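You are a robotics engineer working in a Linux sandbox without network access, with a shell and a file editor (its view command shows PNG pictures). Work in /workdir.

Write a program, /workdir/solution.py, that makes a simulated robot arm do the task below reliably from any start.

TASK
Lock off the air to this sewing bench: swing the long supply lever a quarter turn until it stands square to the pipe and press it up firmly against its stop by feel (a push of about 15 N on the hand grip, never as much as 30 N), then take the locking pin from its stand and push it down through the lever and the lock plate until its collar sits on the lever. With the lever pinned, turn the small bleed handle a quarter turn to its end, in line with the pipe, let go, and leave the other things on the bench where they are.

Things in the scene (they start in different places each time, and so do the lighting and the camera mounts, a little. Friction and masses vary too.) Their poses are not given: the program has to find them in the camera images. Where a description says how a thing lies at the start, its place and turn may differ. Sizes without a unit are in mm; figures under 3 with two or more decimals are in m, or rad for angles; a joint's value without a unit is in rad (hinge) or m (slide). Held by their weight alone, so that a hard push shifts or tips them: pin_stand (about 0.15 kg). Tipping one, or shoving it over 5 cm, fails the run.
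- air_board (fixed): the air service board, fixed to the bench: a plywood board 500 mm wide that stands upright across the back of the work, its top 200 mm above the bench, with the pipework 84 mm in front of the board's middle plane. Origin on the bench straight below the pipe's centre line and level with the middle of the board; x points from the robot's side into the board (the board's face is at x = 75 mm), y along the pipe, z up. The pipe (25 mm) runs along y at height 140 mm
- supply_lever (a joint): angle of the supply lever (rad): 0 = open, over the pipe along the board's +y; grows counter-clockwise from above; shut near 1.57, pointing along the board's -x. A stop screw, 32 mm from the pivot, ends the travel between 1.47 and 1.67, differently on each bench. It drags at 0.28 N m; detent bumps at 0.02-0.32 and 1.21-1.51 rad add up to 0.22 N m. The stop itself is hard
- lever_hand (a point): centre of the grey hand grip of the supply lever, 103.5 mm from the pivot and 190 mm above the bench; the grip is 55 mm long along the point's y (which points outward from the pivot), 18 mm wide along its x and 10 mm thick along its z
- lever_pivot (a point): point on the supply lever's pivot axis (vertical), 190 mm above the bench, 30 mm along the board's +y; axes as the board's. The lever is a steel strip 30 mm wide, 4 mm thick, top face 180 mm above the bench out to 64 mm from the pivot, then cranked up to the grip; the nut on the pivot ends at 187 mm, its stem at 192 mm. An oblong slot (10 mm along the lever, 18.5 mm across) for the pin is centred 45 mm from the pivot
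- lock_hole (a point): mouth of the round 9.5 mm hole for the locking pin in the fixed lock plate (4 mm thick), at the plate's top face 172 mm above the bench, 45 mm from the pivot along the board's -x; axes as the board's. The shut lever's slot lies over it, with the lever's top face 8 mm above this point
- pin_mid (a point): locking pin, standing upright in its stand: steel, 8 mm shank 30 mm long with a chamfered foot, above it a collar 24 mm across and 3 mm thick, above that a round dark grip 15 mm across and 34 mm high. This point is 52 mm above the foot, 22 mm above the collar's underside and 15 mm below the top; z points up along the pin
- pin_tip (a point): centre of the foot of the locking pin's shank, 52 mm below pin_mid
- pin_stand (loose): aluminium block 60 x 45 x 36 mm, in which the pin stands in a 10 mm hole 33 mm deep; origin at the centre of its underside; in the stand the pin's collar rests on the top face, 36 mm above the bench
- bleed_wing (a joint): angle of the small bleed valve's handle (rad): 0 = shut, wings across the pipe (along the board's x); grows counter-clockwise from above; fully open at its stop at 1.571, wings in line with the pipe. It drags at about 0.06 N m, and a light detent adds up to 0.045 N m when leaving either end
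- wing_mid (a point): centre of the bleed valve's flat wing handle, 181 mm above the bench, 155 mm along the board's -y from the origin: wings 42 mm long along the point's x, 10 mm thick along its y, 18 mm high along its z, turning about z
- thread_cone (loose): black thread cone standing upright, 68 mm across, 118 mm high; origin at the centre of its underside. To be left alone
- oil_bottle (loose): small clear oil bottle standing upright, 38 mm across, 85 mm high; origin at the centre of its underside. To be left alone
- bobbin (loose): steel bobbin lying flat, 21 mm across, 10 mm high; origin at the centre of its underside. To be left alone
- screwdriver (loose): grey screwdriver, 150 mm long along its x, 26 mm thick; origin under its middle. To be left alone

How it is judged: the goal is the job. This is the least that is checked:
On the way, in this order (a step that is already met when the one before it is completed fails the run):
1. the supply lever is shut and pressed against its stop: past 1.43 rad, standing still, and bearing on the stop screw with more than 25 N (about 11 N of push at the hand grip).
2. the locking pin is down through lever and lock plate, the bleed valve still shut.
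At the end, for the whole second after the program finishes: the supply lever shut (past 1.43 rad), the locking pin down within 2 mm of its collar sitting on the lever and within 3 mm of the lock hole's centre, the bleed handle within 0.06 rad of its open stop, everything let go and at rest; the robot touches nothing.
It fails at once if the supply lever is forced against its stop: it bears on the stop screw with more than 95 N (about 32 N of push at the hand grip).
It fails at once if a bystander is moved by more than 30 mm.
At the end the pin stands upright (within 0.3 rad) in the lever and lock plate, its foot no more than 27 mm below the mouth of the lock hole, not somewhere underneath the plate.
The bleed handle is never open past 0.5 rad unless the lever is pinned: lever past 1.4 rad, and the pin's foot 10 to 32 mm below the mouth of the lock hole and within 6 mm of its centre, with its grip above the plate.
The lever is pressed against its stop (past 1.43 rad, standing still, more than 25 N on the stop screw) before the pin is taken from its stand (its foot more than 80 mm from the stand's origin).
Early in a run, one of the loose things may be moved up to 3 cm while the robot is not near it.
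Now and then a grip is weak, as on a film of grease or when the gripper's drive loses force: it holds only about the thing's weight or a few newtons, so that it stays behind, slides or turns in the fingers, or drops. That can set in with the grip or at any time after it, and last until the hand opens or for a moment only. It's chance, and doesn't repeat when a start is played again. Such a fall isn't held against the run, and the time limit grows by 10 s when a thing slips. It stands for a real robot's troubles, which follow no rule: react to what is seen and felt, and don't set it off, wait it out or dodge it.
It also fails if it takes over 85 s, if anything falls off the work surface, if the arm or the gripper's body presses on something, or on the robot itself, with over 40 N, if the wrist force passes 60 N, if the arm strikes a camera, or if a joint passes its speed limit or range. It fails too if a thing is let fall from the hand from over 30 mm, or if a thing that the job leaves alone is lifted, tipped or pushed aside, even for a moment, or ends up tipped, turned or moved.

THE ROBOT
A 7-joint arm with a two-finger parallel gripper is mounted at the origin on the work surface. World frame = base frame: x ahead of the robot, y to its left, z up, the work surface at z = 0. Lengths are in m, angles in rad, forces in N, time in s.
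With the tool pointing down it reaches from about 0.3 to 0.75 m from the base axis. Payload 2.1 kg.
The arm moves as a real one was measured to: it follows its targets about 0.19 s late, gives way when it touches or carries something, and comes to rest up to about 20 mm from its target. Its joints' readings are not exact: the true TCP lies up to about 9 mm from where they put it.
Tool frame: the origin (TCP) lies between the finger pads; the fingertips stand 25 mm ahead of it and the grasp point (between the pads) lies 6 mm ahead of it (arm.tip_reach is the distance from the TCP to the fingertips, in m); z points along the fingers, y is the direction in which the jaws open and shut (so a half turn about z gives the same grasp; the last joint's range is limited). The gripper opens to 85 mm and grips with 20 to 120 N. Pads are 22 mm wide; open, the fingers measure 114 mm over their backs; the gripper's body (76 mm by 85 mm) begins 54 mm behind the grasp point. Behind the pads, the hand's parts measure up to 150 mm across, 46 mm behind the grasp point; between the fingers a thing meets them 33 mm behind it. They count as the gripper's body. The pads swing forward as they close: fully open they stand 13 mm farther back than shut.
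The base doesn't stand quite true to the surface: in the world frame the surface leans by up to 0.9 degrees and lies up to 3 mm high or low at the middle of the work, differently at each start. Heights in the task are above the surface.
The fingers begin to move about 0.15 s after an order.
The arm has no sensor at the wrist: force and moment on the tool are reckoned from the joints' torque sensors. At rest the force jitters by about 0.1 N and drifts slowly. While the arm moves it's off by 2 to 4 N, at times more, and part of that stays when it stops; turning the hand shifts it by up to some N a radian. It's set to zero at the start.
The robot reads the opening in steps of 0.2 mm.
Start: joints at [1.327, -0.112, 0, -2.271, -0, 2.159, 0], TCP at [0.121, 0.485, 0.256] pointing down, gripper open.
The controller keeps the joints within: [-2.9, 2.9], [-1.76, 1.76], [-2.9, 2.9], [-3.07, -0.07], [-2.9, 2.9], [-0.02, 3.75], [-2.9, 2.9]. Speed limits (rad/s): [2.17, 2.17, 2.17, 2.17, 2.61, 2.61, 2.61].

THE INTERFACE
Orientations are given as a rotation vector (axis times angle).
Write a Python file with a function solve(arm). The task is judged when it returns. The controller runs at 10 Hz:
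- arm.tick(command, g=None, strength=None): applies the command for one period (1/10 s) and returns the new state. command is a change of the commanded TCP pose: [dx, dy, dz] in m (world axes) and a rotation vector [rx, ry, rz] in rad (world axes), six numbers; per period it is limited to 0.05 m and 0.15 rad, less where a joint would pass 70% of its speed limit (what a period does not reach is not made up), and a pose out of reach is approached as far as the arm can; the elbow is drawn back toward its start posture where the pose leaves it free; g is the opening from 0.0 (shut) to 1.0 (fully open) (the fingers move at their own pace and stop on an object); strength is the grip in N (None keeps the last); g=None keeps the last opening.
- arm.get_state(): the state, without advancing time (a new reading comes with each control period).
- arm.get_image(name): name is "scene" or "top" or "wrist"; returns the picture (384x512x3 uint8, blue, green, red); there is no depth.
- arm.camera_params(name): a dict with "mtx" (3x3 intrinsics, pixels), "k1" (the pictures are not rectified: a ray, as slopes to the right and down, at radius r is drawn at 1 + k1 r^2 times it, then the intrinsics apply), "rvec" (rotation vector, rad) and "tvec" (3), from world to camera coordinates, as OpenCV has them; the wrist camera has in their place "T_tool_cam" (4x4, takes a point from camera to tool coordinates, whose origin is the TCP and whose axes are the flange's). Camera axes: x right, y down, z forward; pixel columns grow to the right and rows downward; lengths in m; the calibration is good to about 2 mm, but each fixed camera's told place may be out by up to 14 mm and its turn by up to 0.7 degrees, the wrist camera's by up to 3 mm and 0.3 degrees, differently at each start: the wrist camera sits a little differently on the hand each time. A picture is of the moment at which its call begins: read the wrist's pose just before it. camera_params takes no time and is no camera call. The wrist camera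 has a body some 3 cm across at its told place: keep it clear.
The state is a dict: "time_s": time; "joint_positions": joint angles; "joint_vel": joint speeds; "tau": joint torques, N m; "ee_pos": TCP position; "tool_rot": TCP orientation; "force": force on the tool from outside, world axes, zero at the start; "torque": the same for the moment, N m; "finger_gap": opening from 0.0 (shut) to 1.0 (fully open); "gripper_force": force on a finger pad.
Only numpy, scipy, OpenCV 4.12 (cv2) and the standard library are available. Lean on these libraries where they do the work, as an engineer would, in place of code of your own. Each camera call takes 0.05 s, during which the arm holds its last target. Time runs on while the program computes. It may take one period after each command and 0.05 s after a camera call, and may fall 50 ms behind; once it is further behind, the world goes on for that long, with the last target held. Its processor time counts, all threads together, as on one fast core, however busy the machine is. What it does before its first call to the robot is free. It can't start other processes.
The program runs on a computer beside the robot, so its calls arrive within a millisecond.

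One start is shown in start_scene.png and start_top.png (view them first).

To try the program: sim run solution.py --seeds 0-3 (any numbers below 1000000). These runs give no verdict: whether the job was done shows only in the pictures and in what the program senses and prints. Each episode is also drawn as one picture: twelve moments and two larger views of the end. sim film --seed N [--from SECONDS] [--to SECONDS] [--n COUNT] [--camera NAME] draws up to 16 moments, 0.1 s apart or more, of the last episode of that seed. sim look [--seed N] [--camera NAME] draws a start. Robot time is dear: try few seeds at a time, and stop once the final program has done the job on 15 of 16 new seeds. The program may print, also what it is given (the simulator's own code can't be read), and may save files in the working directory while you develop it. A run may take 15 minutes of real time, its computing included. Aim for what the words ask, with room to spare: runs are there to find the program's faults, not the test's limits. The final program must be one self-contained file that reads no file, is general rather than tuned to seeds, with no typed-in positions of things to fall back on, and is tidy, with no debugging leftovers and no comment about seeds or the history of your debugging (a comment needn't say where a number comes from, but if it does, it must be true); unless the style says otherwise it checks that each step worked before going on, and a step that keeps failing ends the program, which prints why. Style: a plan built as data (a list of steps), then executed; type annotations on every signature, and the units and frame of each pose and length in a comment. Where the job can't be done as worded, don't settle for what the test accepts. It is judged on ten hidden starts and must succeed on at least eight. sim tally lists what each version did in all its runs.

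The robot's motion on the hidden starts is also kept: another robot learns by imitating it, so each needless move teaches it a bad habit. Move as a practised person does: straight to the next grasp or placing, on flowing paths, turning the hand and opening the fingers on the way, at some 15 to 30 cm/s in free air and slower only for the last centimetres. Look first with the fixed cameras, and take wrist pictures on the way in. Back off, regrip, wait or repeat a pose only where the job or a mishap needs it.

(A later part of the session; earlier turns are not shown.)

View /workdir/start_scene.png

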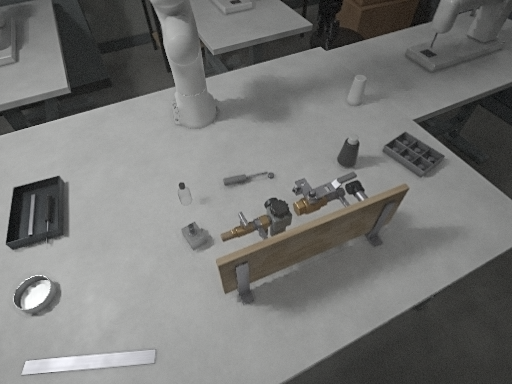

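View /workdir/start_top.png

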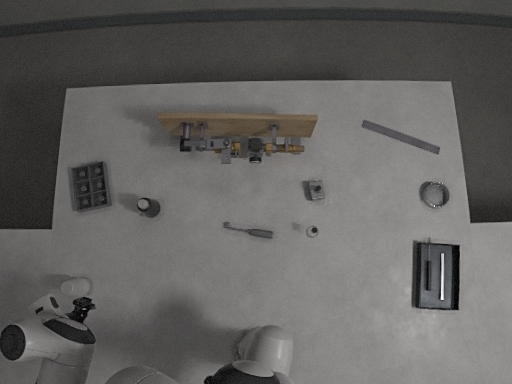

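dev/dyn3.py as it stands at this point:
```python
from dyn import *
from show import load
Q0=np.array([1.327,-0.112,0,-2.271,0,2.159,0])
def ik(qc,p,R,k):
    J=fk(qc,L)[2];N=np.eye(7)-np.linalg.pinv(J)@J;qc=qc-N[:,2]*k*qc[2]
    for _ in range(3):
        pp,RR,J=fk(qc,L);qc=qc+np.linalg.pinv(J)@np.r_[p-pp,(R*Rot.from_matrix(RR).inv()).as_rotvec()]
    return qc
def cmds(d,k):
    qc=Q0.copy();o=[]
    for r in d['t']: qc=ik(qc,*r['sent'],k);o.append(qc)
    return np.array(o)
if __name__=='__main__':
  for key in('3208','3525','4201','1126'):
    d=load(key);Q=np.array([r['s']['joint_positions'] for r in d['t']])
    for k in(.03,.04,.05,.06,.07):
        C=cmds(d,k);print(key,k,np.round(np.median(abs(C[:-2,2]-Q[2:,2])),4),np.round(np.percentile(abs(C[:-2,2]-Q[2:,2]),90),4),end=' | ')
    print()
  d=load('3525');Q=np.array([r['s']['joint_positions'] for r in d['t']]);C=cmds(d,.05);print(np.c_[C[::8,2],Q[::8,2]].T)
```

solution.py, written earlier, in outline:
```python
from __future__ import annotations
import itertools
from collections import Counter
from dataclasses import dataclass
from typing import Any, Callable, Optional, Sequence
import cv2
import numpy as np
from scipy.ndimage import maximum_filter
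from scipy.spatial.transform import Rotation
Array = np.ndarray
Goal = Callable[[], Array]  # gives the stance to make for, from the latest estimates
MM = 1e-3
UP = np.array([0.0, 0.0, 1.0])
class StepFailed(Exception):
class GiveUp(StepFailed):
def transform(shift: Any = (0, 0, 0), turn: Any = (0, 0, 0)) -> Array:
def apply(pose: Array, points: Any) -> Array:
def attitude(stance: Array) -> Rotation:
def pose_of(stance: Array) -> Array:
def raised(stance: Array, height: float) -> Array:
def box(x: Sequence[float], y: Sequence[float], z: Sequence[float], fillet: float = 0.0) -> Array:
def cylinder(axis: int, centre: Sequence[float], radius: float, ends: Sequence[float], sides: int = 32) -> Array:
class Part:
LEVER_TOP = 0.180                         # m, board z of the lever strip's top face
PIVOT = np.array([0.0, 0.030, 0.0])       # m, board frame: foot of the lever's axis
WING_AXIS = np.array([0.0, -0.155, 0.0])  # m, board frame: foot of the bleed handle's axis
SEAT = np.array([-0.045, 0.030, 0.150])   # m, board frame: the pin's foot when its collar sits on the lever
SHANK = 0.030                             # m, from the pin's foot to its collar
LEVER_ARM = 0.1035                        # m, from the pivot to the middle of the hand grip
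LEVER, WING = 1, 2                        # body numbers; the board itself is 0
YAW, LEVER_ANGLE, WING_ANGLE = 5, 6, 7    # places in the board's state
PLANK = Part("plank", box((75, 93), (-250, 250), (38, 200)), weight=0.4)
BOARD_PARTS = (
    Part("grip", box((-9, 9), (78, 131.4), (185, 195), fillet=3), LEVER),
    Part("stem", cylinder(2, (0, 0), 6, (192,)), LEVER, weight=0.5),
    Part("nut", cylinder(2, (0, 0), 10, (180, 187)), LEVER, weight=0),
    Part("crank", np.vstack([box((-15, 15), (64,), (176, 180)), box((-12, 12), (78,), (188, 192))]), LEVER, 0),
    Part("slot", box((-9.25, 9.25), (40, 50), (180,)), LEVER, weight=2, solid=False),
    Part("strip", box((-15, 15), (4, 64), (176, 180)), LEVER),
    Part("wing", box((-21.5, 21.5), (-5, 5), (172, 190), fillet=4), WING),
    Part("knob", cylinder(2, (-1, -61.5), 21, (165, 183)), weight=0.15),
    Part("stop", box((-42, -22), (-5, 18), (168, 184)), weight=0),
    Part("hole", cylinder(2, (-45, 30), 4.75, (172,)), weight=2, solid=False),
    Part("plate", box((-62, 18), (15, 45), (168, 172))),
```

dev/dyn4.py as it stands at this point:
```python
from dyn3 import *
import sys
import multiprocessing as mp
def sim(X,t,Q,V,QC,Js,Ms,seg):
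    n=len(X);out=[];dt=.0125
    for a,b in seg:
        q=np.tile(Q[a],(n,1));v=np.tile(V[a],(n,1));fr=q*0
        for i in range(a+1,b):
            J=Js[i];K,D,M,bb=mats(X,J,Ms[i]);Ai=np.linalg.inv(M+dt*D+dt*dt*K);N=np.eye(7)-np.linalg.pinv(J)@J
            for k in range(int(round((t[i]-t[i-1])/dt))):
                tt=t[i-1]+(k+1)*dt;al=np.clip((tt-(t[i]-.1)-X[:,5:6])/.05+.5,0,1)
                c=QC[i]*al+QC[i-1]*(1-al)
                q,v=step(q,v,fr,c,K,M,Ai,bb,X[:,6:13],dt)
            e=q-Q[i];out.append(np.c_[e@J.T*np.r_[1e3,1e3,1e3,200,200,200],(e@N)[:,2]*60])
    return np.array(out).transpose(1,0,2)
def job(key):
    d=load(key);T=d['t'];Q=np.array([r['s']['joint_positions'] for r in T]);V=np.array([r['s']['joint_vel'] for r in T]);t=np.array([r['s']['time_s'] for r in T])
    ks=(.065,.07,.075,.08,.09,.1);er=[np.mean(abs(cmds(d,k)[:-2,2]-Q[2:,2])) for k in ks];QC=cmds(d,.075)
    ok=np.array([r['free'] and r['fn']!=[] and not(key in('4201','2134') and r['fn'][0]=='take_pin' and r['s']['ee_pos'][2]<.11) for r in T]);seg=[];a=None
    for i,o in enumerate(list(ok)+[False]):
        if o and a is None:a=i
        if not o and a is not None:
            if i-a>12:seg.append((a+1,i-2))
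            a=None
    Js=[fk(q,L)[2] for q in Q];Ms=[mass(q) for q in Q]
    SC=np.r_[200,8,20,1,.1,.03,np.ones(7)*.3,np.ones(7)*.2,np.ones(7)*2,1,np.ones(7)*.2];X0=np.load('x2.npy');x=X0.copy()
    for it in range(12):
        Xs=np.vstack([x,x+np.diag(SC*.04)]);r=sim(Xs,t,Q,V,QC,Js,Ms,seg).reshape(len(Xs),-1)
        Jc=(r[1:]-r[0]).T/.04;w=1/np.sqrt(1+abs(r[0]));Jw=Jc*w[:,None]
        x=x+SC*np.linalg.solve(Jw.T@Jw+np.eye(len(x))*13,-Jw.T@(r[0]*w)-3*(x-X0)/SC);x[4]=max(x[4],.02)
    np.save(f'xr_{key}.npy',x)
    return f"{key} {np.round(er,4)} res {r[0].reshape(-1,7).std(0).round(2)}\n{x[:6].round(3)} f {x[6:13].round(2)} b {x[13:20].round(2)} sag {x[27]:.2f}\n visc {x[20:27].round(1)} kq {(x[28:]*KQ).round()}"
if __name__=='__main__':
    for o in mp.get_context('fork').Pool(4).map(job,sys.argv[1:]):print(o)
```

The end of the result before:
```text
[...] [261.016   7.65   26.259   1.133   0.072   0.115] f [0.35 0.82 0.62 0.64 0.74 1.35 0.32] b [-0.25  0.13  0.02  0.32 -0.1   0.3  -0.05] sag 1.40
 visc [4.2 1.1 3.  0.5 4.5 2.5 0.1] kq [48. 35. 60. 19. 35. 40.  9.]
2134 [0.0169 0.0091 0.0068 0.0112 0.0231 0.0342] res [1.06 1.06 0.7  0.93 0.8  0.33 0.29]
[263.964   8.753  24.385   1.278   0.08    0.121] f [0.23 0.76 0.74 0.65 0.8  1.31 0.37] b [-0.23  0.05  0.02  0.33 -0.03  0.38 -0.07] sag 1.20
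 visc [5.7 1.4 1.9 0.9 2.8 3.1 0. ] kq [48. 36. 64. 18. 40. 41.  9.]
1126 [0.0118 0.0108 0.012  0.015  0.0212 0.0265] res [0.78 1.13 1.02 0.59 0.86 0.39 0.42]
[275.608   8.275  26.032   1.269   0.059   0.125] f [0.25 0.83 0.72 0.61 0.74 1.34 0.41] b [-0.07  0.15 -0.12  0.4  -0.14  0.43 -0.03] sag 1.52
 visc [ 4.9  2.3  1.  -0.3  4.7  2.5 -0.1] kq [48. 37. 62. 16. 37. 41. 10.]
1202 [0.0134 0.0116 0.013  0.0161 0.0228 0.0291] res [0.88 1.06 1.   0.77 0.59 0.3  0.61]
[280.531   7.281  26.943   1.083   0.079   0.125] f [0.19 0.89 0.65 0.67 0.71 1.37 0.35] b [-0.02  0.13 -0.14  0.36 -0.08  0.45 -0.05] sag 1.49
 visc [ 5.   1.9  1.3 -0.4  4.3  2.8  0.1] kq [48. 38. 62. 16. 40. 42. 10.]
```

```bash
cd /workdir/dev; python3 - <<'E'
s=open('dyn4.py').read()
s=s.replace("""tt=t[i-1]+(k+1)*dt;al=np.clip((tt-(t[i]-.1)-X[:,5:6])/.05+.5,0,1)
                c=QC[i]*al+QC[i-1]*(1-al)""","""tt=t[i-1]+(k+1)*dt;c=QC[i-3]+0*q
                for j in(i-2,i-1,i):c=c+(QC[j]-QC[j-1])*np.clip((tt-(t[j]-.1)-X[:,5:6])/X[:,35:36]+.5,0,1)""")
s=s.replace("seg.append((a+1,i-2))","seg.append((max(a+1,2),i-2))").replace("np.ones(7)*.2];X0=np.load('x2.npy')","np.ones(7)*.2,.04];X0=np.r_[np.load('xr_3525.npy')[:35],.08];X0[5]=.11;X0[6:13]=[.3,.83,.65,.65,.76,1.35,.36];X0[13:20]*=.5").replace("cmds(d,.075)","cmds(d,.072)").replace("xr_{key}","xs_{key}").replace("sag {x[27]:.2f}","sag {x[27]:.2f} ramp {x[35]:.3f}").replace("x[4]=max(x[4],.02)","x[4]=max(x[4],.02);x[35]=max(x[35],.02)")
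open('dyn4.py','w').write(s)
s=open('dyn.py').read();print('28:35' in s)
E
sed -i 's/(x\[28:\]\*KQ)/(x[28:35]*KQ)/' dyn4.py; OMP_NUM_THREADS=1 timeout 1500 python3 dyn4.py 3208 3525 4201 2134 1126 1202
```

```text
True
3208 [0.0136 0.0122 0.0136 0.0169 0.0236 0.0296] res [0.91 1.09 0.83 0.74 0.87 0.4  0.64]
[269.678   5.535  23.675   0.822   0.059   0.108] f [0.37 0.82 0.79 0.67 0.85 1.38 0.29] b [-0.16  0.19 -0.18  0.31 -0.15  0.35 -0.03] sag 1.26 ramp 0.055
 visc [ 5.7  2.   2.8  0.1  3.4  3.4 -0.1] kq [51. 38. 66. 16. 44. 43.  8.]
3525 [0.0131 0.0097 0.0102 0.0151 0.0248 0.0333] res [0.77 1.07 0.81 0.8  0.55 0.33 0.27]
[260.061   8.615  23.944   1.291   0.051   0.108] f [0.44 0.83 0.63 0.59 0.85 1.45 0.34] b [-0.38  0.17 -0.04  0.23  0.04  0.38 -0.05] sag 1.19 ramp 0.048
 visc [ 5.4  1.1  3.2 -0.6  3.3  2.5 -0.1] kq [54. 35. 69. 16. 42. 42.  8.]
4201 [0.0132 0.0086 0.0106 0.0148 0.0229 0.0303] res [1.05 0.96 1.4  0.69 0.72 0.42 0.38]
[253.747   6.876  25.153   1.036   0.073   0.104] f [0.41 0.77 0.73 0.62 0.88 1.4  0.29] b [-0.31  0.18  0.02  0.25 -0.09  0.25 -0.05] sag 1.25 ramp 0.076
 visc [ 4.6  1.2  3.4  0.4  3.7  2.9 -0. ] kq [52. 35. 66. 19. 39. 42.  8.]
2134 [0.0169 0.0091 0.0068 0.0112 0.0231 0.0342] res [1.02 1.02 0.69 0.93 0.83 0.31 0.39]
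[265.535   8.905  23.554   1.283   0.07    0.108] f [0.28 0.77 0.78 0.63 0.88 1.34 0.35] b [-0.26  0.11  0.04  0.26 -0.01  0.35 -0.06] sag 1.08 ramp 0.065
 visc [ 6.1  1.4  2.5  0.7  2.5  3.3 -0.1] kq [52. 36. 69. 17. 43. 42.  8.]
1126 [0.0118 0.0108 0.012  0.015  0.0212 0.0265] res [0.76 1.11 1.01 0.62 0.83 0.37 0.44]
[271.505   8.112  25.608   1.265   0.061   0.106] f [0.3  0.8  0.77 0.58 0.81 1.37 0.38] b [-0.1   0.19 -0.1   0.34 -0.14  0.4  -0.02] sag 1.41 ramp 0.061
 visc [ 5.1  2.2  1.5 -0.5  4.1  2.9 -0.1] kq [51. 37. 68. 15. 40. 43.  9.]
1202 [0.0134 0.0116 0.013  0.0161 0.0228 0.0291] res [0.83 1.07 0.97 0.79 0.6  0.27 0.66]
[287.02    7.21   26.661   1.049   0.072   0.11 ] f [0.25 0.88 0.71 0.66 0.79 1.38 0.33] b [-0.08  0.18 -0.12  0.29 -0.07  0.43 -0.05] sag 1.40 ramp 0.065
 visc [ 5.1  1.8  1.6 -0.7  3.7  3.  -0. ] kq [52. 38. 68. 15. 43. 44.  9.]
```

```bash
cd /workdir/dev; cat > fake2.py <<'E'
from dyn3 import *
XS=[np.load(f) for f in sorted(glob.glob('/workdir/dev/xs_*.npy'))]
class Fake:
    def __init__(s,seed,q):
        r=s.r=np.random.default_rng(seed);x=XS[seed%len(XS)].copy();x[6:13]*=r.uniform(.85,1.15,7);x[27]*=r.uniform(.8,1.2);x[13:20]+=r.normal(0,.05,7)
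        s.X=x[None];s.q=np.array([q]);s.qc=s.q[0].copy();s.v=s.q*0;s.fr=s.q*0;s.t=0;s.h=[(-1,s.qc)]*3;s.p,R,_=fk(s.qc,L);s.R=Rot.from_matrix(R);s.late=0;s.log=[]
    def camera_params(s,n):return dict(T_tool_cam=np.eye(4))
    def get_state(s):
        p,R,J=fk(s.q[0],L)
        return dict(time_s=s.t,joint_positions=s.q[0].copy(),joint_vel=s.v[0]+s.r.normal(0,.003,7),ee_pos=p,tool_rot=Rot.from_matrix(R).as_rotvec(),force=np.zeros(3),torque=np.zeros(3),finger_gap=1,gripper_force=0)
    def tick(s,c,g=None,strength=None):
        s.p=s.p+c[:3];s.R=Rot.from_rotvec(c[3:])*s.R;s.qc=ik(s.qc,s.p,s.R,.072);s.h=s.h[1:]+[(s.t+s.late,s.qc)]
        J=fk(s.q[0],L)[2];K,D,M,b=mats(s.X,J,mass(s.q[0]));dt=.0125;Ai=np.linalg.inv(M+dt*D+dt*dt*K)
        for k in range(12 if s.late else 8):
            s.t+=dt;cc=s.h[0][1]
            for j in(1,2):cc=cc+(s.h[j][1]-s.h[j-1][1])*min(max((s.t-s.h[j][0]-s.X[0,5])/s.X[0,35]+.5,0),1)
            s.q,s.v=step(s.q,s.v,s.fr,cc[None],K,M,Ai,b,s.X[:,6:13],dt)
        s.late=0
        return s.get_state()
E
cat > t19.py <<'E'
import sys;sys.path.insert(0,'/workdir')
from fake2 import *
import solution as S, itertools
from solution import *
xm=np.mean(XS,0);SCL=1.3
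KJ=np.diag(xm[28:35]*KQ*SCL);KT=np.diag([xm[0]]*3+[xm[1]]*3)*SCL;FR=xm[6:13]*SCL;BI=xm[13:20]*SCL;SG=xm[27]*SCL
OLD=Hand.servo
def make(P):
    if P is None:return OLD
    def servo(self,target,free,push):
        tcp, speeds, wanted = self.state["ee_pos"], self.state["joint_vel"], attitude(target)
        jac = jacobian(self.state["joint_positions"], tcp);inverse = np.linalg.pinv(jac)
        twist = (wanted * Rotation.from_rotvec(self.state["tool_rot"]).inv()).as_rotvec()
        pace=target[:3]-self.target[:3];self.target=target
        vel=jac@speeds;own=inverse@vel;null=speeds-own
        miss=np.r_[target[:3]+P['ff']*pace-tcp, (twist - np.clip(twist, -P['ob'], P['ob']))*P['ow']]-P['pred']*vel*[1,1,1,P['ov'],P['ov'],P['ov']]
        to_go = inverse @ miss
        way = np.clip((to_go+P['nul']*null) / P['eps'], -1, 1);w2=np.clip(to_go/P['eps2'],-1,1)
        self.effort *= np.where((self.effort * w2 >= 0), 1.0, P['fade'])
        self.effort = np.clip(self.effort + P['ki'] * FR * w2 * (np.abs(own) < P['still']),-0.8 * FR, 0.8 * FR)
        self.I=getattr(self,'I',np.zeros(3))
        e=target[:3]-P['lag']*pace-tcp-P['pred2']*vel[:3]
        self.I=np.clip(self.I+P['kc']*np.clip(e,-P['cc'],P['cc']),-.004,.004)*np.where(np.abs(pace)<P['pm'],1,.5)
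        torque = P['frac'] * FR * way + self.effort - BI + jac[:3].T @ (push + SG * UP)
        offset = jac @ np.linalg.solve(KJ + jac.T @ KT @ jac, torque)
        offset[:3]+=self.I+P['kp']*np.clip(miss[:3],-.003,.003)*[1,1,0]
        place, turn = self.sent
        change = np.r_[target[:3] + offset[:3] - place,(Rotation.from_rotvec(offset[3:]) * wanted * turn.inv()).as_rotvec()]
        self.sent = place + change[:3], Rotation.from_rotvec(change[3:]) * turn
        self.state = self.arm.tick(change)
    return servo
def start(p,yaw):
    q=np.array([np.arctan2(p[1],p[0]),.2,0,-2.3,0,2.5,np.arctan2(p[1],p[0])-yaw]);R=attitude(np.r_[p,yaw,0,0])
    for _ in range(4):q=ik(q,p,R,1)
    return q
def one(seed,trace=False):
    r=np.random.default_rng(seed+100);yaw=r.uniform(-.25,.25);st=np.array([r.uniform(.35,.55),r.uniform(.2,.42)*(-1)**(seed//6),.065]);g=np.r_[r.uniform(.42,.66),r.uniform(-.1,.15),.212,yaw,0,0]
    f=Fake(seed,start(st,yaw));h=Hand(f);n=[0]
    def watch():
        n[0]+=1
        if n[0]%2==0:f.late=.05;h.period=.15
    a=raised(h.aim,.13);h.move(lambda:a,.26,watch);h.move(lambda:raised(g,.062),.26,watch);h.reach(lambda:raised(g,.056),.03,.05,watch);g[:2]+=r.normal(0,.002,2)
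    h.move(lambda:raised(g,.036),.08,watch);g[:2]+=r.normal(0,.0005,2);t0=f.t
    h.reach(lambda:raised(g,.034),.0007,.003,watch,patience=2.5);ts=f.t-t0;E=[]
    for i in range(1,14):
        h.step(raised(g,.034-.0022*i));E.append((h.stance()-g))
    E=np.array(E)*1e3;m=(E[:,2]<31)&(E[:,2]>18);return [ts,np.hypot(*E[m,:2].T).max(),np.diff(E[4:,2]).std(),abs(E[m,3:]).max()]
def ev(P,seeds=range(24)):
    Hand.servo=make(P);out=np.array([one(s) for s in seeds]);return out
def cost(o):return o[:,0].mean()*.5+np.sqrt((o[:,1]**2).mean())+.5*o[:,2].mean()+.02*o[:,3].mean()
P0=dict(ff=1,ob=.006,ow=1,ov=1,pred=.12,nul=.12,eps=.002,eps2=.002,fade=.5,ki=.08,still=.012,lag=1.5,pred2=.1,kc=0.,cc=.002,pm=.004,frac=.8,kp=0)
if __name__=='__main__':
    import multiprocessing as mp,time
    print(np.diag(KJ).round(),np.diag(KT).round(),FR.round(2),BI.round(2),SG)
    cf=[None,{},dict(kc=.15),dict(kc=.15,ki=0),dict(kc=.25,ki=0),dict(nul=0),dict(eps=.004),dict(eps=.004,kc=.15,ki=0),dict(frac=.6),dict(frac=1),dict(pred=.18),dict(ob=.002),dict(ob=.012),dict(ff=0),dict(kp=.4),dict(ov=0)]
    t=time.time()
    for c,o in zip(cf,mp.get_context('fork').Pool(4).map(ev,[c if c is None else {**P0,**c} for c in cf])):print(c,'%.2f'%cost(o),o.mean(0).round(2),o.max(0).round(2))
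    print(time.time()-t)
E
OMP_NUM_THREADS=1 python3 t19.py
```

```text
[67. 47. 88. 21. 55. 55. 11.] [348. 348. 348.  10.  10.  10.] [0.44 1.06 0.96 0.81 1.1  1.8  0.43] [-0.28  0.22 -0.08  0.36 -0.09  0.47 -0.06] 1.6434868739884012
None 1.81 [1.33 0.9  0.11 6.35] [ 3.15  1.65  0.2  10.14]
{} 1.40 [0.81 0.78 0.11 5.04] [1.25 1.35 0.2  8.42]
{'kc': 0.15} 1.56 [0.75 0.92 0.22 4.57] [1.35 1.52 0.36 7.44]
{'kc': 0.15, 'ki': 0} 1.66 [1.19 0.78 0.21 5.49] [3.15 1.67 0.3  7.61]
{'kc': 0.25, 'ki': 0} 1.72 [0.97 0.89 0.33 5.65] [2.65 1.71 0.44 7.49]
{'nul': 0} 1.69 [0.75 1.12 0.11 4.98] [1.25 1.84 0.23 8.15]
{'eps': 0.004} 1.86 [1.15 1.02 0.17 5.49] [2.   2.04 0.34 7.98]
{'eps': 0.004, 'kc': 0.15, 'ki': 0} 2.20 [1.44 1.14 0.23 6.92] [3.15 2.04 0.4  8.8 ]
{'frac': 0.6} 1.68 [1.08 0.92 0.1  5.07] [1.9  1.63 0.23 8.21]
{'frac': 1} 1.50 [0.66 0.94 0.14 5.6 ] [0.9  1.44 0.33 8.36]
{'pred': 0.18} 1.42 [0.84 0.79 0.16 4.23] [1.6  1.32 0.45 7.24]
{'ob': 0.002} 1.31 [0.81 0.73 0.1  3.33] [1.35 1.39 0.21 5.81]
{'ob': 0.012} 1.41 [0.82 0.77 0.12 5.54] [ 1.4   1.3   0.2  13.85]
{'ff': 0} 1.55 [0.88 0.83 0.23 4.75] [1.5  1.56 0.51 7.89]
{'kp': 0.4} 1.29 [0.75 0.71 0.11 4.71] [1.1  1.46 0.18 8.02]
{'ov': 0} 1.39 [0.84 0.77 0.13 5.35] [1.5  1.15 0.28 8.73]
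12.487957000732422
```

```bash
cd /workdir/dev; cat > t20.py <<'E'
from t19 import *
import multiprocessing as mp
rng=dict(ff=(0,2),ob=(0,.008),ow=(.2,1),ov=(0,1),pred=(.05,.22),nul=(0,.3),eps=(.0008,.004),eps2=(.0005,.004),fade=(.3,1),ki=(0,.25),still=(.005,.04),frac=(.6,1.05),kp=(0,1.2))
K=list(rng);lo,hi=np.array(list(rng.values())).T;mu=(np.array([{**P0,'kp':.4,'ob':.002}[k] for k in K])-lo)/(hi-lo);sd=np.full(len(K),.22);r=np.random.default_rng(0)
def f(a):
    u,g=a;return cost(ev({**P0,**dict(zip(K,lo+u*(hi-lo)))},range(g*18,g*18+18)))
with mp.get_context('fork').Pool(4) as p:
  for g in range(12):
    U=np.clip(mu+sd*r.normal(size=(48,len(K))),0,1);c=np.array(p.map(f,[(u,g) for u in U]));e=U[np.argsort(c)[:12]];mu=e.mean(0);sd=.6*sd+.4*np.maximum(e.std(0),.05)
    print(g,np.sort(c)[[0,12,24]].round(2),dict(zip(K,(lo+mu*(hi-lo)).round(4).tolist())),flush=True)
print(sd.round(2));o=ev({**P0,**dict(zip(K,lo+mu*(hi-lo)))},range(500,548));print(o.mean(0),o.max(0))
E
OMP_NUM_THREADS=1 python3 t20.py
```

```text
0 [1.11 1.39 1.58] {'ff': 1.0268, 'ob': 0.0021, 'ow': 0.8648, 'ov': 0.9402, 'pred': 0.1029, 'nul': 0.1687, 'eps': 0.002, 'eps2': 0.0021, 'fade': 0.522, 'ki': 0.0499, 'still': 0.0147, 'frac': 0.8425, 'kp': 0.3813}
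1 [1.17 1.25 1.37] {'ff': 1.0844, 'ob': 0.0019, 'ow': 0.8294, 'ov': 0.9314, 'pred': 0.1149, 'nul': 0.1835, 'eps': 0.0018, 'eps2': 0.0023, 'fade': 0.5035, 'ki': 0.0511, 'still': 0.0147, 'frac': 0.8059, 'kp': 0.3135}
2 [1.03 1.2  1.32] {'ff': 0.8808, 'ob': 0.0013, 'ow': 0.8296, 'ov': 0.9006, 'pred': 0.1181, 'nul': 0.2025, 'eps': 0.0018, 'eps2': 0.0022, 'fade': 0.4966, 'ki': 0.0651, 'still': 0.0098, 'frac': 0.7798, 'kp': 0.3267}
3 [0.97 1.1  1.14] {'ff': 0.7727, 'ob': 0.0017, 'ow': 0.8231, 'ov': 0.852, 'pred': 0.1123, 'nul': 0.2398, 'eps': 0.0015, 'eps2': 0.0022, 'fade': 0.4443, 'ki': 0.0547, 'still': 0.0105, 'frac': 0.752, 'kp': 0.3454}
4 [0.96 1.04 1.07] {'ff': 0.9263, 'ob': 0.0015, 'ow': 0.8645, 'ov': 0.9085, 'pred': 0.1089, 'nul': 0.2351, 'eps': 0.0015, 'eps2': 0.0021, 'fade': 0.4704, 'ki': 0.0603, 'still': 0.0103, 'frac': 0.7622, 'kp': 0.3252}
5 [0.95 1.02 1.07] {'ff': 0.6934, 'ob': 0.0014, 'ow': 0.8819, 'ov': 0.9054, 'pred': 0.1111, 'nul': 0.2566, 'eps': 0.0015, 'eps2': 0.0022, 'fade': 0.4779, 'ki': 0.0664, 'still': 0.0079, 'frac': 0.7568, 'kp': 0.3035}
6 [0.98 1.11 1.16] {'ff': 0.7762, 'ob': 0.0015, 'ow': 0.8841, 'ov': 0.8821, 'pred': 0.1233, 'nul': 0.2668, 'eps': 0.0016, 'eps2': 0.0024, 'fade': 0.5036, 'ki': 0.0743, 'still': 0.0077, 'frac': 0.7812, 'kp': 0.3742}
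7 [1.03 1.09 1.13] {'ff': 0.6279, 'ob': 0.0012, 'ow': 0.8788, 'ov': 0.8841, 'pred': 0.1189, 'nul': 0.2707, 'eps': 0.0012, 'eps2': 0.0026, 'fade': 0.5455, 'ki': 0.063, 'still': 0.0073, 'frac': 0.7846, 'kp': 0.3824}
8 [0.9  1.02 1.06] {'ff': 0.6096, 'ob': 0.0016, 'ow': 0.8762, 'ov': 0.88, 'pred': 0.1186, 'nul': 0.2625, 'eps': 0.0011, 'eps2': 0.0026, 'fade': 0.5494, 'ki': 0.0662, 'still': 0.0088, 'frac': 0.7967, 'kp': 0.3598}
9 [0.92 0.96 1.  ] {'ff': 0.4227, 'ob': 0.0015, 'ow': 0.8742, 'ov': 0.8664, 'pred': 0.11, 'nul': 0.2687, 'eps': 0.0012, 'eps2': 0.0027, 'fade': 0.563, 'ki': 0.0682, 'still': 0.0098, 'frac': 0.788, 'kp': 0.3796}
10 [0.93 0.96 0.98] {'ff': 0.3855, 'ob': 0.0019, 'ow': 0.8466, 'ov': 0.8575, 'pred': 0.1099, 'nul': 0.2755, 'eps': 0.0011, 'eps2': 0.0027, 'fade': 0.5714, 'ki': 0.0602, 'still': 0.0096, 'frac': 0.791, 'kp': 0.364}
11 [1.03 1.07 1.09] {'ff': 0.4026, 'ob': 0.0013, 'ow': 0.8347, 'ov': 0.8768, 'pred': 0.1113, 'nul': 0.2769, 'eps': 0.001, 'eps2': 0.0028, 'fade': 0.5205, 'ki': 0.061, 'still': 0.0081, 'frac': 0.7768, 'kp': 0.3575}
[0.13 0.09 0.09 0.06 0.07 0.08 0.09 0.12 0.15 0.05 0.07 0.06 0.06]
[0.5625 0.5061 0.1283 3.429 ] [1.25   1.3084 0.2347 8.2427]
```

```bash
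cd /workdir/dev; python3 show.py 3525 t 0 9; python3 show.py 3208 t 19.5 30
```

```bash
cd /workdir/dev; cat > t21.py <<'E'
from t19 import *
import multiprocessing as mp
B={**P0,**dict(ff=.5,ob=0,ow=1,ov=1,pred=.115,nul=.27,eps=.0013,eps2=.0027,fade=.55,ki=.065,still=.009,frac=.79,kp=.36)}
cf=[{},dict(ob=.0015),dict(eps2=.0013,ki=.05),dict(eps=.002,eps2=.002),dict(eps=.0016,eps2=.0016,ki=.05),dict(kp=0),dict(ff=0),dict(ff=1)]
def f(c):return ev({**B,**c},range(600,660))
for c,o in zip(cf,mp.get_context('fork').Pool(4).map(f,cf)):print(c,'%.2f'%cost(o),o.mean(0).round(2),o.max(0).round(2))
E
OMP_NUM_THREADS=1 python3 t21.py
```

```text
0.25 shut_l [120.7 485.  253.7] [1.327 0.005 0.   ] [ 11.8  -7.7   0.9 -67.4] [-0.6  0.1  0. ] 0.02 g85.1 0 p0.0
0.35 shut_l [123.2 484.3 253.8] [1.304 0.005 0.   ] [  22.4  -15.4    1.8 -119.5] [-0.9 -0.3 -2.2] 0.01 g79.4 0 p0.0
0.45 shut_l [132.1 480.2 254.6] [1.247 0.004 0.001] [  31.8  -23.3    2.5 -167.4] [-2.5  0.4 -0.8] 0.05 g66.0 0 p0.0
0.55 shut_l [147.8 472.  256. ] [ 1.165  0.003 -0.   ] [  35.7  -27.9    2.7 -198.4] [-0.8 -0.5 -1.2] -0.01 g51.4 0 p0.0
0.65 shut_l [168.2 460.1 257.9] [ 1.065  0.003 -0.002] [  36.4  -29.6    2.4 -218.2] [-0.6 -1.  -1.2] -0.02 g49.9 0 p0.0
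0.75 shut_l [190.3 446.1 260.2] [ 0.953  0.002 -0.003] [  35.1  -29.3    1.8 -226.2] [-0.4 -0.3 -1.8] 0.01 g49.9 0 p0.0
0.85 shut_l [212.6 431.5 262.5] [ 0.836  0.    -0.002] [  33.9  -28.3    1.1 -228.6] [-0.4 -1.  -2. ] -0.02 g49.9 0 p0.0
0.95 shut_l [233.9 416.6 264.6] [ 0.716 -0.001 -0.002] [  33.5  -27.1    0.7 -229.5] [ 0.5 -0.8 -1.3] -0.03 g49.9 0 p0.0
1.05 shut_l [254.5 401.9 266.6] [ 0.597 -0.002 -0.002] [  33.9  -26.     0.5 -229.9] [ 0.2 -1.1 -1.7] -0.04 g49.9 0 p0.0
1.15 shut_l [274.8 387.5 268.3] [ 0.477 -0.003 -0.001] [  34.5  -25.3    0.4 -230.3] [-0.1 -2.  -1.1] -0.09 g49.9 0 p0.0
1.25 shut_l [294.6 372.6 269.1] [ 0.358 -0.004  0.   ] [  35.7  -24.1    1.3 -230.7] [-0.8 -1.8 -1.7] -0.08 g49.9 0 p0.0
1.35 shut_l [313.7 357.5 269.7] [ 0.238 -0.004  0.   ] [  37.6  -22.6    2.4 -230.9] [-0.1 -2.7 -1. ] -0.09 g49.9 0 p0.0
1.45 shut_l [333.1 343.6 271.8] [ 0.118 -0.004  0.   ] [  39.2  -22.4    1.9 -231.3] [-0.3 -2.1 -1.2] -0.08 g49.9 0 p0.0
1.55 shut_l [353.2 330.3 274.3] [-0.001 -0.004  0.001] [  40.1  -22.7    1.  -231.7] [-0.5 -2.1 -1.1] -0.08 g49.9 0 p0.0
1.65 shut_l [373.7 316.7 276.4] [-0.121 -0.005  0.001] [  40.4  -22.7    0.6 -232.1] [-0.8 -2.  -1.7] -0.08 g49.9 0 p0.0
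1.75 shut_l [394.5 302.6 278.1] [-0.24  -0.007  0.   ] [  40.7  -22.3    0.6 -232.5] [-0.4 -2.5 -0.3] -0.10 g49.9 0 p0.0
1.85 shut_l [415.4 287.7 279.8] [-0.362 -0.009 -0.002] [  40.7  -21.1    0.6 -231.3] [ 0.1 -3.  -1.1] -0.10 g49.9 0 p0.0
1.95 shut_l [436.3 272.8 281.5] [-0.484 -0.009 -0.002] [  40.8  -19.8    0.6 -229.4] [-0.4 -4.2 -1.1] -0.13 g49.9 0 p0.0
2.05 shut_l [456.8 258.3 283.2] [-0.605 -0.009 -0.002] [  41.2  -19.     0.4 -228.2] [-1.1 -3.7 -2. ] -0.14 g49.9 0 p0.0
2.15 shut_l [477.1 244.3 285. ] [-0.725 -0.009 -0.002] [  41.9  -18.6    0.3 -227.7] [-0.9 -3.3 -0.5] -0.10 g49.9 0 p0.0
2.25 shut_l [497.2 230.6 286.8] [-0.846 -0.009 -0.001] [  42.8  -18.6    0.2 -227.4] [-0.9 -3.7 -1.5] -0.10 g49.9 0 p0.0
2.35 shut_l [517.2 217.  288.6] [-0.966 -0.009 -0.001] [  43.8  -18.6    0.1 -227.1] [-1.4 -2.5 -1.4] -0.09 g49.9 0 p0.0
2.45 shut_l [537.3 203.3 290.3] [-1.086 -0.009 -0.001] [  44.6  -18.6    0.  -226.8] [-1.3 -2.9 -2. ] -0.07 g49.9 0 p0.0
2.60 shut_l [566.3 183.6 292.4] [-1.249 -0.009 -0.002] [  37.3  -13.    -0.4 -187.6] [-0.3 -3.1 -0.6] -0.03 g49.9 0 p0.0
2.70 shut_l [582.1 173.4 292.9] [-1.344 -0.009 -0.004] [  29.8   -8.2   -3.  -140.3] [-1.8 -3.4 -2. ] -0.09 g49.9 0 p0.0
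2.85 shut_l [602.3 161.6 292.1] [-1.449 -0.011 -0.004] [ 13.    1.5 -12.2 -55.1] [-1.  -3.4 -0.1] -0.07 g49.9 0 p0.0
2.95 shut_l [609.4 158.  287.5] [-1.481 -0.012 -0.004] [  5.9   5.1 -17.2 -22.9] [-1.6 -3.1 -0.6] -0.09 g49.9 0 p0.0
3.10 shut_l [613.7 157.  274.6] [-1.488 -0.015 -0.006] [  3.9   4.9 -20.7 -26. ] [-1.7 -4.3 -0.2] -0.05 g49.9 0 p0.0
3.20 shut_l [615.5 158.4 265.2] [-1.488 -0.015 -0.005] [  3.6   2.8 -19.9 -33.1] [-1.1 -2.8  0.1] -0.01 g49.9 0 p0.0
3.35 shut_l [617.4 158.3 249. ] [-1.508 -0.017 -0.006] [  3.8   1.9 -20.1 -22.8] [-1.9 -2.8 -1.8] -0.04 g49.9 0 p0.0
3.45 shut_l [618.9 157.8 239.4] [-1.52  -0.018 -0.005] [  2.3   2.6 -19.5 -10.8] [-1.4 -3.1 -0.5] -0.05 g49.9 0 p0.0
3.60 shut_l [620.1 156.8 223.5] [-1.523 -0.018 -0.006] [  0.7   3.9 -14.6  -8.3] [-1.7 -3.  -1.5] -0.05 g49.9 0 p0.0
3.70 shut_l [620.4 156.7 215. ] [-1.523 -0.017 -0.007] [ 0.3  4.2 -8.3 -8. ] [-2.5 -3.3 -1.3] -0.09 g49.9 0 p0.0
3.85 shut_l [619.9 157.4 205.8] [-1.522 -0.016 -0.009] [ 0.4  3.9 -0.4 -8.6] [-3.1 -2.8 -1.7] -0.11 g49.9 0 p0.0
3.95 shut_l [619.6 158.  203.9] [-1.521 -0.014 -0.01 ] [ 0.6  3.5  1.6 -9.1] [-1.9 -2.4 -1.7] -0.06 g49.9 0 p0.0
4.10 shut_l [619.5 158.7 203.9] [-1.521 -0.011 -0.01 ] [ 0.4  3.1  1.5 -9.1] [-2.4 -2.9 -0. ] -0.05 g49.9 0 p0.0
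4.20 shut_l [619.8 159.1 204.2] [-1.526 -0.01  -0.009] [ 0.1  2.7  1.3 -3.6] [-2.1 -2.9 -0.3] -0.07 g49.9 0 p0.0
4.35 shut_l [620.6 160.6 204.2] [-1.532 -0.006 -0.005] [-0.7  1.4  1.3  2.2] [-3.1 -3.7 -1. ] -0.09 g49.9 0 p0.0
4.45 shut_l [620.3 161.4 203.9] [-1.531 -0.004 -0.006] [-0.5  0.6  1.6  1.4] [-2.9 -3.6 -0.2] -0.08 g44.0 0 p0.0
4.55 shut_l [620.1 162.  203.6] [-1.529 -0.003 -0.007] [-0.3  0.   1.9 -0.5] [-2.6 -3.9 -0.4] -0.06 g29.3 0 p0.0
4.65 shut_l [620.  162.1 203.4] [-1.526 -0.004 -0.007] [-0.1 -0.2  2.1 -3.3] [-2.7 -2.6 -0.6] -0.09 g22.6 0 p0.0
4.75 shut_l [619.8 162.4 203.2] [-1.525 -0.003 -0.008] [-3.1 -0.7  2.3 25.5] [-2.5 -3.  -0.8] -0.07 g22.6 0 p5.0
4.85 shut_l [618.7 162.4 202.6] [-1.517 -0.005 -0.009] [-8.1 -1.6  2.8 77.9] [-1.5 -2.9 -0.5] -0.08 g22.6 0 p7.0
4.95 shut_l [615.8 162.2 202.4] [-1.482 -0.01  -0.01 ] [-14.3  -3.4   2.9 132.1] [ 0.8 -3.2 -1.9] -0.13 g22.6 1 p6.0
5.05 shut_l [611.6 161.5 202.4] [-1.417 -0.012 -0.008] [-21.8  -6.2   2.9 187.8] [ 3.7 -2.7 -1.7] -0.06 g22.6 2 p5.0
5.15 shut_l [606.  160.3 202.2] [-1.325 -0.01  -0.003] [-27.6  -9.7   3.  215.5] [ 2.7 -2.1 -2.4] -0.13 g22.6 2 p4.0
5.25 shut_l [597.4 158.1 201.9] [-1.215 -0.006 -0.002] [-29.7 -13.7   3.2 225.9] [ 1.4 -1.2 -2. ] -0.12 g22.6 2 p3.0
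5.35 shut_l [586.4 154.3 201.6] [-1.099 -0.002 -0.004] [-28.5 -17.2   3.6 229.3] [ 1.5 -0.7 -2.9] -0.12 g22.6 2 p3.0
5.45 shut_l [575.3 149.  201.2] [-0.98   0.001 -0.004] [-26.3 -20.4   3.9 230.3] [ 2.  -0.8 -2.4] -0.10 g22.6 2 p3.0
5.55 shut_l [564.4 142.  200.9] [-0.86   0.003 -0.004] [-23.3 -22.9   4.3 230.6] [ 1.4  0.6 -2.7] -0.11 g22.6 2 p3.0
5.65 shut_l [554.2 133.3 200.6] [-0.74   0.007 -0.004] [-19.6 -24.6   4.6 230.7] [ 0.9  2.1 -3.7] -0.10 g22.6 2 p3.0
5.75 shut_l [544.8 123.  200.3] [-0.621  0.01  -0.003] [-15.6 -25.4   5.  231.1] [ 0.3  1.  -3.7] -0.14 g22.6 2 p3.0
5.85 shut_l [536.8 111.5 200. ] [-0.501  0.012 -0.002] [-11.7 -25.5   5.4 231.6] [-0.   0.9 -4.4] -0.14 g22.6 2 p3.0
5.95 shut_l [530.5  99.2 199.7] [-0.382  0.013 -0.   ] [ -7.9 -23.6   5.7 216.2] [ 1.2  0.3 -5.2] -0.12 g22.6 2 p3.0
6.05 shut_l [526.1  86.7 199.7] [-0.27   0.013  0.002] [ -4.8 -18.6   5.9 178.4] [ 1.6  1.  -4.3] -0.13 g22.6 2 p3.0
6.15 shut_l [523.5  76.2 200.2] [-0.176  0.013  0.003] [ -2.8 -12.6   5.3 128.7] [ 2.   0.8 -3.5] -0.06 g22.6 2 p3.0
6.25 shut_l [522.2  68.3 201.3] [-0.108  0.012  0.005] [-1.6 -6.2  4.2 74.4] [ 1.8 -0.5 -3.6] -0.06 g22.6 1 p3.0
6.35 shut_l [521.5  63.6 202.6] [-0.069  0.011  0.006] [-0.9 -2.2  3.  41.6] [ 0.4  0.3 -4.3] -0.07 g22.6 1 p3.0
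6.45 shut_l [521.4  62.5 203.4] [-0.048  0.009  0.006] [-0.8 -2.9  2.2 39.4] [ 0.2 -0.2 -2.5] -0.09 g22.6 1 p3.0
6.55 shut_l [521.5  62.2 203.6] [-0.031  0.009  0.007] [-0.9 -4.8  2.  43.3] [ 1.1  0.9 -2.9] -0.11 g22.6 1 p3.0
6.65 shut_l [521.6  61.  203.6] [-0.012  0.009  0.007] [-0.9 -5.8  2.  46.6] [ 0.5  1.4 -1.8] -0.10 g22.6 1 p5.0
6.75 shut_l [521.5  57.9 203.6] [0.007 0.009 0.007] [-0.8 -4.6  2.1 45.3] [ 0.9  1.  -2.7] -0.09 g22.6 1 p4.0
6.85 shut_l [521.4  54.4 203.6] [0.026 0.009 0.007] [-0.6 -2.5  2.1 39.7] [-0.2  0.5 -3.9] -0.10 g22.6 1 p3.0
6.95 shut_l [521.5  53.6 203.6] [0.045 0.009 0.008] [-0.5 -3.8  2.1 40.7] [ 0.3 -0.5 -2.4] -0.10 g22.6 1 p3.0
7.05 shut_l [521.6  53.4 203.7] [0.063 0.008 0.008] [-0.4 -5.8  2.  44.1] [ 2.7  1.8 -4.3] -0.22 g22.6 2 p3.0
7.15 shut_l [521.8  53.4 203.8] [0.082 0.007 0.008] [-0.4 -7.7  2.  43.2] [ 3.2  4.3 -5.9] -0.26 g22.6 3 p5.0
7.25 shut_l [521.9  53.3 203.8] [0.101 0.007 0.008] [-0.4 -8.6  2.  35.3] [ 3.9  6.9 -6.1] -0.31 g22.6 5 p6.9
7.35 shut_l [522.1  53.2 203.9] [0.115 0.006 0.008] [-0.5 -8.8  1.9 23.5] [ 3.   9.1 -7.4] -0.35 g22.6 6 p8.0
7.45 shut_l [522.2  53.2 203.9] [0.124 0.006 0.008] [-0.6 -8.9  1.9 16.3] [ 2.5 10.  -7.7] -0.35 g22.6 6 p8.4
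7.55 shut_l [522.2  53.2 203.9] [0.127 0.005 0.008] [-0.6 -9.   1.9 13.1] [ 3.5 10.1 -8.1] -0.39 g22.6 6 p8.7
7.65 shut_l [522.2  53.2 203.9] [0.129 0.005 0.009] [-0.6 -9.1  1.9 12. ] [ 3.9 10.1 -7.7] -0.38 g22.6 6 p8.8
7.75 shut_l [522.2  53.2 203.9] [0.13  0.005 0.009] [-0.6 -9.1  1.9 11.3] [ 3.7 10.4 -7.7] -0.37 g22.6 6 p8.9
7.85 shut_l [522.2  53.2 203.9] [0.131 0.005 0.009] [-0.6 -9.1  1.9 10.8] [ 3.8 10.5 -7.7] -0.37 g22.6 6 p9.0
7.95 shut_l [522.2  53.2 203.9] [0.131 0.005 0.009] [ 0.  -0.1  0.  -0.3] [ 3.9  9.8 -7.7] -0.36 g22.6 6 p9.5
8.05 shut_l [522.2  53.5 203.7] [0.13  0.005 0.01 ] [ 0.  -0.4  0.2  0.5] [ 3.2  5.4 -4.2] -0.28 g22.6 4 p3.2
8.15 shut_l [522.1  54.1 203.7] [0.131 0.005 0.011] [ 0.1 -1.   0.2 -0.4] [ 2.   0.3 -3.2] -0.18 g22.6 1 p0.0
8.25 shut_l [522.1  54.3 203.7] [0.131 0.005 0.011] [ 0.1 -1.1  0.2 -0.6] [ 0.1 -2.4 -2.1] -0.10 g28.4 0 p0.0
8.35 shut_l [522.2  53.6 203.7] [0.13  0.005 0.011] [ 0.1 -0.4  0.2  0.6] [ 0.6 -2.7 -1.1] -0.10 g43.2 0 p0.0
8.45 take_p [522.2  53.  203.7] [0.129 0.005 0.011] [-0.   0.2  3.9  1.8] [-0.1 -2.8 -1.6] -0.11 g44.9 0 p0.0
8.55 take_p [522.5  53.1 204.3] [0.129 0.004 0.011] [-0.3  0.1 10.8  1.7] [-0.2 -2.6 -2.5] -0.09 g44.9 0 p0.0
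8.65 take_p [523.2  53.9 207.7] [0.13  0.003 0.011] [-1.  -0.8 17.1  0.3] [ 1.  -2.2 -2.1] -0.09 g44.9 0 p0.0
8.75 take_p [523.5  54.7 214.9] [0.132 0.005 0.012] [-3.9 -7.5 19.7 -2.9] [-0.3 -1.3 -2.1] -0.07 g44.9 0 p0.0
8.85 take_p [523.4  53.1 224.7] [0.131 0.005 0.011] [ -8.9 -17.8  16.   -5.6] [ 0.8 -1.  -2.1] -0.06 g44.9 0 p0.0
8.95 take_p [521.4  46.6 234.3] [0.13  0.004 0.01 ] [-14.6 -29.2   8.6  -9.9] [ 1.4 -0.7 -1.2] -0.06 g44.9 0 p0.0
19.55 open_b [550.9 -72.5 261. ] [-0.178 -0.007 -0.002] [  4.8 -44.1   1.8   9.3] [-2.8 -2.2  0. ] -0.19 g39.9 0 p0.0
19.65 open_b [551.6 -95.5 263. ] [-0.175 -0.006 -0.003] [  4.8 -39.6  -1.5   8.7] [-2.  -0.  -0.1] -0.14 g39.9 0 p0.0
19.80 open_b [ 553.4 -130.9  264.3] [-0.175 -0.011 -0.   ] [  3.7 -20.8 -10.4  15. ] [-3.1 -1.9  0.1] -0.23 g39.9 0 p0.0
19.90 open_b [ 552.9 -146.   261.4] [-0.172 -0.009  0.002] [  4.2  -5.8 -13.4  15.2] [-2.3 -1.   0. ] -0.18 g39.9 0 p0.0
20.05 open_b [ 552.4 -156.   252. ] [-0.166 -0.003  0.002] [  4.6   3.9 -16.3  12.6] [-3.4 -2.7 -1. ] -0.19 g39.9 0 p0.0
20.15 open_b [ 554.1 -156.   245.2] [-0.166 -0.003  0.001] [  2.7   3.9 -16.3   9.9] [-2.5 -2.1  0.4] -0.15 g39.9 0 p0.0
20.30 open_b [ 555.5 -153.4  232.6] [-0.161 -0.002 -0.001] [  0.9   1.2 -17.7   3. ] [-2.8 -1.4 -0.1] -0.17 g39.9 0 p0.0
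20.40 open_b [ 555.9 -152.3  224.6] [-0.16  -0.002 -0.001] [  0.4   0.2 -14.8   1.5] [-1.9 -1.3  0.3] -0.13 g39.9 0 p0.0
20.55 open_b [ 555.  -152.6  212.3] [-0.16  -0.001 -0.001] [ 1.2  0.8 -7.6  2.7] [-1.6 -1.1 -0.6] -0.10 g39.9 0 p0.0
20.65 open_b [ 554.5 -153.4  207.1] [-0.16   0.001 -0.001] [ 1.7  1.7 -2.5  3. ] [-2.2 -0.8 -0.3] -0.14 g39.9 0 p0.0
20.75 open_b [ 554.1 -153.2  204.9] [-0.16   0.004 -0.   ] [ 2.1  1.7 -0.2  3.5] [-2.9 -1.8 -0.5] -0.19 g34.1 0 p0.0
20.85 open_b [ 554.4 -152.2  204.8] [-0.158  0.004  0.   ] [ 1.8  0.7 -0.2  2.1] [-2.9 -1.9 -0.5] -0.16 g19.3 0 p0.0
20.95 open_b [ 554.8 -150.7  205. ] [-0.155  0.003  0.   ] [ 1.3 -0.8 -0.4 -1.2] [-5.5 -0.4  2.7] -0.21 g8.9 36 p0.0
21.05 open_b [ 554.8 -150.7  205. ] [-0.155  0.003  0.001] [ 1.3 -0.7 -0.3 -1. ] [-5.4  1.1  1. ] -0.20 g8.9 35 p0.0
21.15 open_b [ 554.8 -150.7  204.9] [-0.155  0.003  0.002] [ 1.4 -0.7 -0.3 29.1] [-5.7  0.5  3.3] -0.20 g8.9 36 p0.0
21.25 open_b [ 554.8 -150.7  204.9] [-0.147  0.003  0.003] [ 1.4 -0.7 -0.3 81.4] [-6.2  0.3  3.3] -0.27 g8.9 36 p0.0
21.35 open_b [ 554.8 -150.8  204.9] [-0.112  0.003  0.004] [  1.4  -0.6  -0.3 135.8] [-5.3 -1.1  3.8] -0.17 g8.9 36 p0.0
21.45 open_b [ 554.8 -150.9  205. ] [-0.048  0.002  0.005] [  1.4  -0.6  -0.3 192.3] [-6.4 -0.9  4.3] -0.28 g8.9 36 p0.0
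21.55 open_b [ 554.8 -151.   204.9] [0.045 0.001 0.006] [  1.4  -0.5  -0.3 219.1] [-4.7 -1.1  3.3] -0.15 g8.9 36 p0.0
21.65 open_b [ 554.7 -151.1  204.9] [0.156 0.001 0.007] [  1.4  -0.4  -0.3 228.5] [-4.  -0.8  2.9] -0.18 g8.9 36 p0.0
21.75 open_b [ 554.8 -151.2  204.9] [ 0.272 -0.001  0.008] [  1.4  -0.3  -0.3 232.4] [-4.7 -1.   3.4] -0.23 g8.9 36 p0.0
21.85 open_b [ 554.8 -151.3  204.9] [ 0.39  -0.002  0.008] [  1.4  -0.1  -0.3 234. ] [-4.5 -2.2  2.4] -0.29 g8.9 36 p0.0
21.95 open_b [ 554.8 -151.4  204.9] [ 0.51  -0.003  0.007] [  1.3  -0.1  -0.3 234. ] [-2.1 -1.4  2.2] -0.14 g8.9 36 p0.0
22.05 open_b [ 554.9 -151.4  204.9] [ 0.631 -0.003  0.007] [  1.3  -0.   -0.3 233.7] [-1.2 -1.7  0.4] -0.15 g8.9 36 p0.0
22.15 open_b [ 554.9 -151.5  204.9] [ 0.75  -0.004  0.007] [  1.3   0.1  -0.3 234.3] [-2.  -0.9  1. ] -0.23 g8.9 36 p0.0
22.25 open_b [ 554.9 -151.6  205. ] [ 0.87  -0.006  0.006] [  1.3   0.1  -0.3 234.5] [ 0.2 -1.9 -0.7] -0.22 g8.9 36 p0.0
22.35 open_b [ 555.  -151.6  205. ] [ 0.99  -0.006  0.005] [  1.2   0.1  -0.3 232.2] [ 1.6 -1.7 -1.6] -0.18 g8.9 36 p0.0
22.45 open_b [ 555.  -151.6  205. ] [ 1.11  -0.006  0.004] [  1.1   0.2  -0.3 201.5] [ 1.4 -2.2 -1. ] -0.20 g8.9 36 p0.0
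22.55 open_b [ 555.1 -151.7  205. ] [ 1.214 -0.007  0.004] [  1.1   0.2  -0.4 155.7] [ 2.8 -2.  -1.9] -0.18 g8.9 36 p0.0
22.65 open_b [ 555.1 -151.7  205. ] [ 1.295 -0.008  0.003] [  1.1   0.2  -0.3 102.8] [ 1.9 -0.6 -1.8] -0.08 g8.9 35 p0.0
22.75 open_b [ 555.1 -151.7  205. ] [ 1.349 -0.008  0.003] [ 1.   0.2 -0.3 48.3] [ 3.2 -2.4 -1.2] -0.16 g8.9 35 p0.0
22.85 open_b [ 555.2 -151.6  204.9] [ 1.376 -0.007  0.003] [ 1.   0.2 -0.3 35.1] [ 3.  -1.2 -2.7] -0.09 g8.9 35 p0.0
22.95 open_b [ 555.2 -151.6  204.9] [ 1.388 -0.007  0.003] [ 1.   0.2 -0.3 42.3] [ 3.9 -1.4 -1.8] -0.10 g8.9 35 p0.0
23.05 open_b [ 555.2 -151.6  204.9] [ 1.405 -0.007  0.002] [ 1.   0.2 -0.3 47.8] [ 2.7 -1.8 -1.6] -0.16 g8.9 35 p0.0
23.15 open_b [ 555.2 -151.6  205. ] [ 1.423 -0.007  0.002] [ 1.   0.2 -0.3 56.6] [ 2.  -1.7 -0.6] -0.57 g8.9 36 p0.0
23.25 open_b [ 555.2 -151.7  205. ] [ 1.434 -0.008  0.002] [ -0.    0.   -0.  -11.5] [ 1.3  0.  -0. ] -0.69 g8.9 43 p0.0
23.35 open_b [ 555.1 -151.7  204.8] [ 1.431 -0.008  0.002] [ 0.1  0.   0.1 -8.1] [-0.2 -0.1 -0.2] 0.01 g14.8 0 p0.0
23.45 open_b [ 555.  -152.   204.8] [ 1.43  -0.008  0.002] [ 0.1  0.4  0.1 -7.3] [-0.5 -0.6  0.5] -0.05 g29.5 0 p0.0
23.55 open_b [ 555.  -152.3  204.8] [ 1.43  -0.008  0.002] [ 0.2  0.7  0.1 -6.7] [-0.4 -0.6  0.9] -0.04 g41.7 0 p0.0
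23.65 open_b [ 554.9 -152.4  204.8] [ 1.429 -0.008  0.002] [ 0.2  0.8  3.7 -6.6] [-0.2 -0.3  0.3] -0.04 g42.1 0 p0.0
23.75 open_b [ 554.7 -152.3  205.2] [ 1.429 -0.008  0.004] [ 0.4  0.7 10.5 -5.9] [-0.5 -0.4 -0.2] -0.04 g42.1 0 p0.0
23.85 open_b [ 554.5 -152.3  208.1] [ 1.428 -0.008  0.009] [ 0.6  0.6 18.3 -4.8] [ 1.  -0.8  0. ] -0.05 g42.1 0 p0.0
23.95 open_b [ 555.  -152.3  215. ] [ 1.428 -0.009  0.012] [ 0.2  0.7 22.6 -4.9] [ 1.   0.3 -0.6] 0.05 g42.1 0 p0.0
24.05 open_b [ 555.4 -152.4  225.5] [ 1.428 -0.009  0.012] [-0.3  0.8 19.8 -4.8] [ 0.4 -0.6  0. ] -0.04 g42.1 0 p0.0
24.15 open_b [ 555.7 -152.5  237.2] [ 1.428 -0.009  0.011] [-0.5  0.9 12.2 -4.9] [ 0.8 -0.6 -0.4] -0.02 g42.1 0 p0.0
24.25 open_b [ 555.6 -152.4  246.7] [ 1.428 -0.008  0.008] [-0.4  0.8  3.3 -5. ] [ 0.2 -1.   0. ] -0.06 g42.1 0 p0.0
```

```text
{} 1.02 [0.61 0.55 0.13 3.06] [2.   1.06 0.37 9.31]
{'ob': 0.0015} 1.00 [0.59 0.53 0.13 3.55] [2.15 0.99 0.31 9.51]
{'eps2': 0.0013, 'ki': 0.05} 1.03 [0.64 0.54 0.13 3.13] [2.   1.16 0.36 9.42]
{'eps': 0.002, 'eps2': 0.002} 1.04 [0.61 0.55 0.15 3.12] [1.5  1.17 0.36 9.25]
{'eps': 0.0016, 'eps2': 0.0016, 'ki': 0.05} 1.06 [0.64 0.55 0.14 3.15] [2.15 1.2  0.35 9.5 ]
{'kp': 0} 1.10 [0.78 0.55 0.13 2.95] [1.9  1.05 0.3  9.4 ]
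{'ff': 0} 1.05 [0.65 0.54 0.16 2.99] [2.   1.03 0.38 8.19]
{'ff': 1} 1.04 [0.62 0.56 0.13 3.11] [2.25 1.15 0.3  9.9 ]
```

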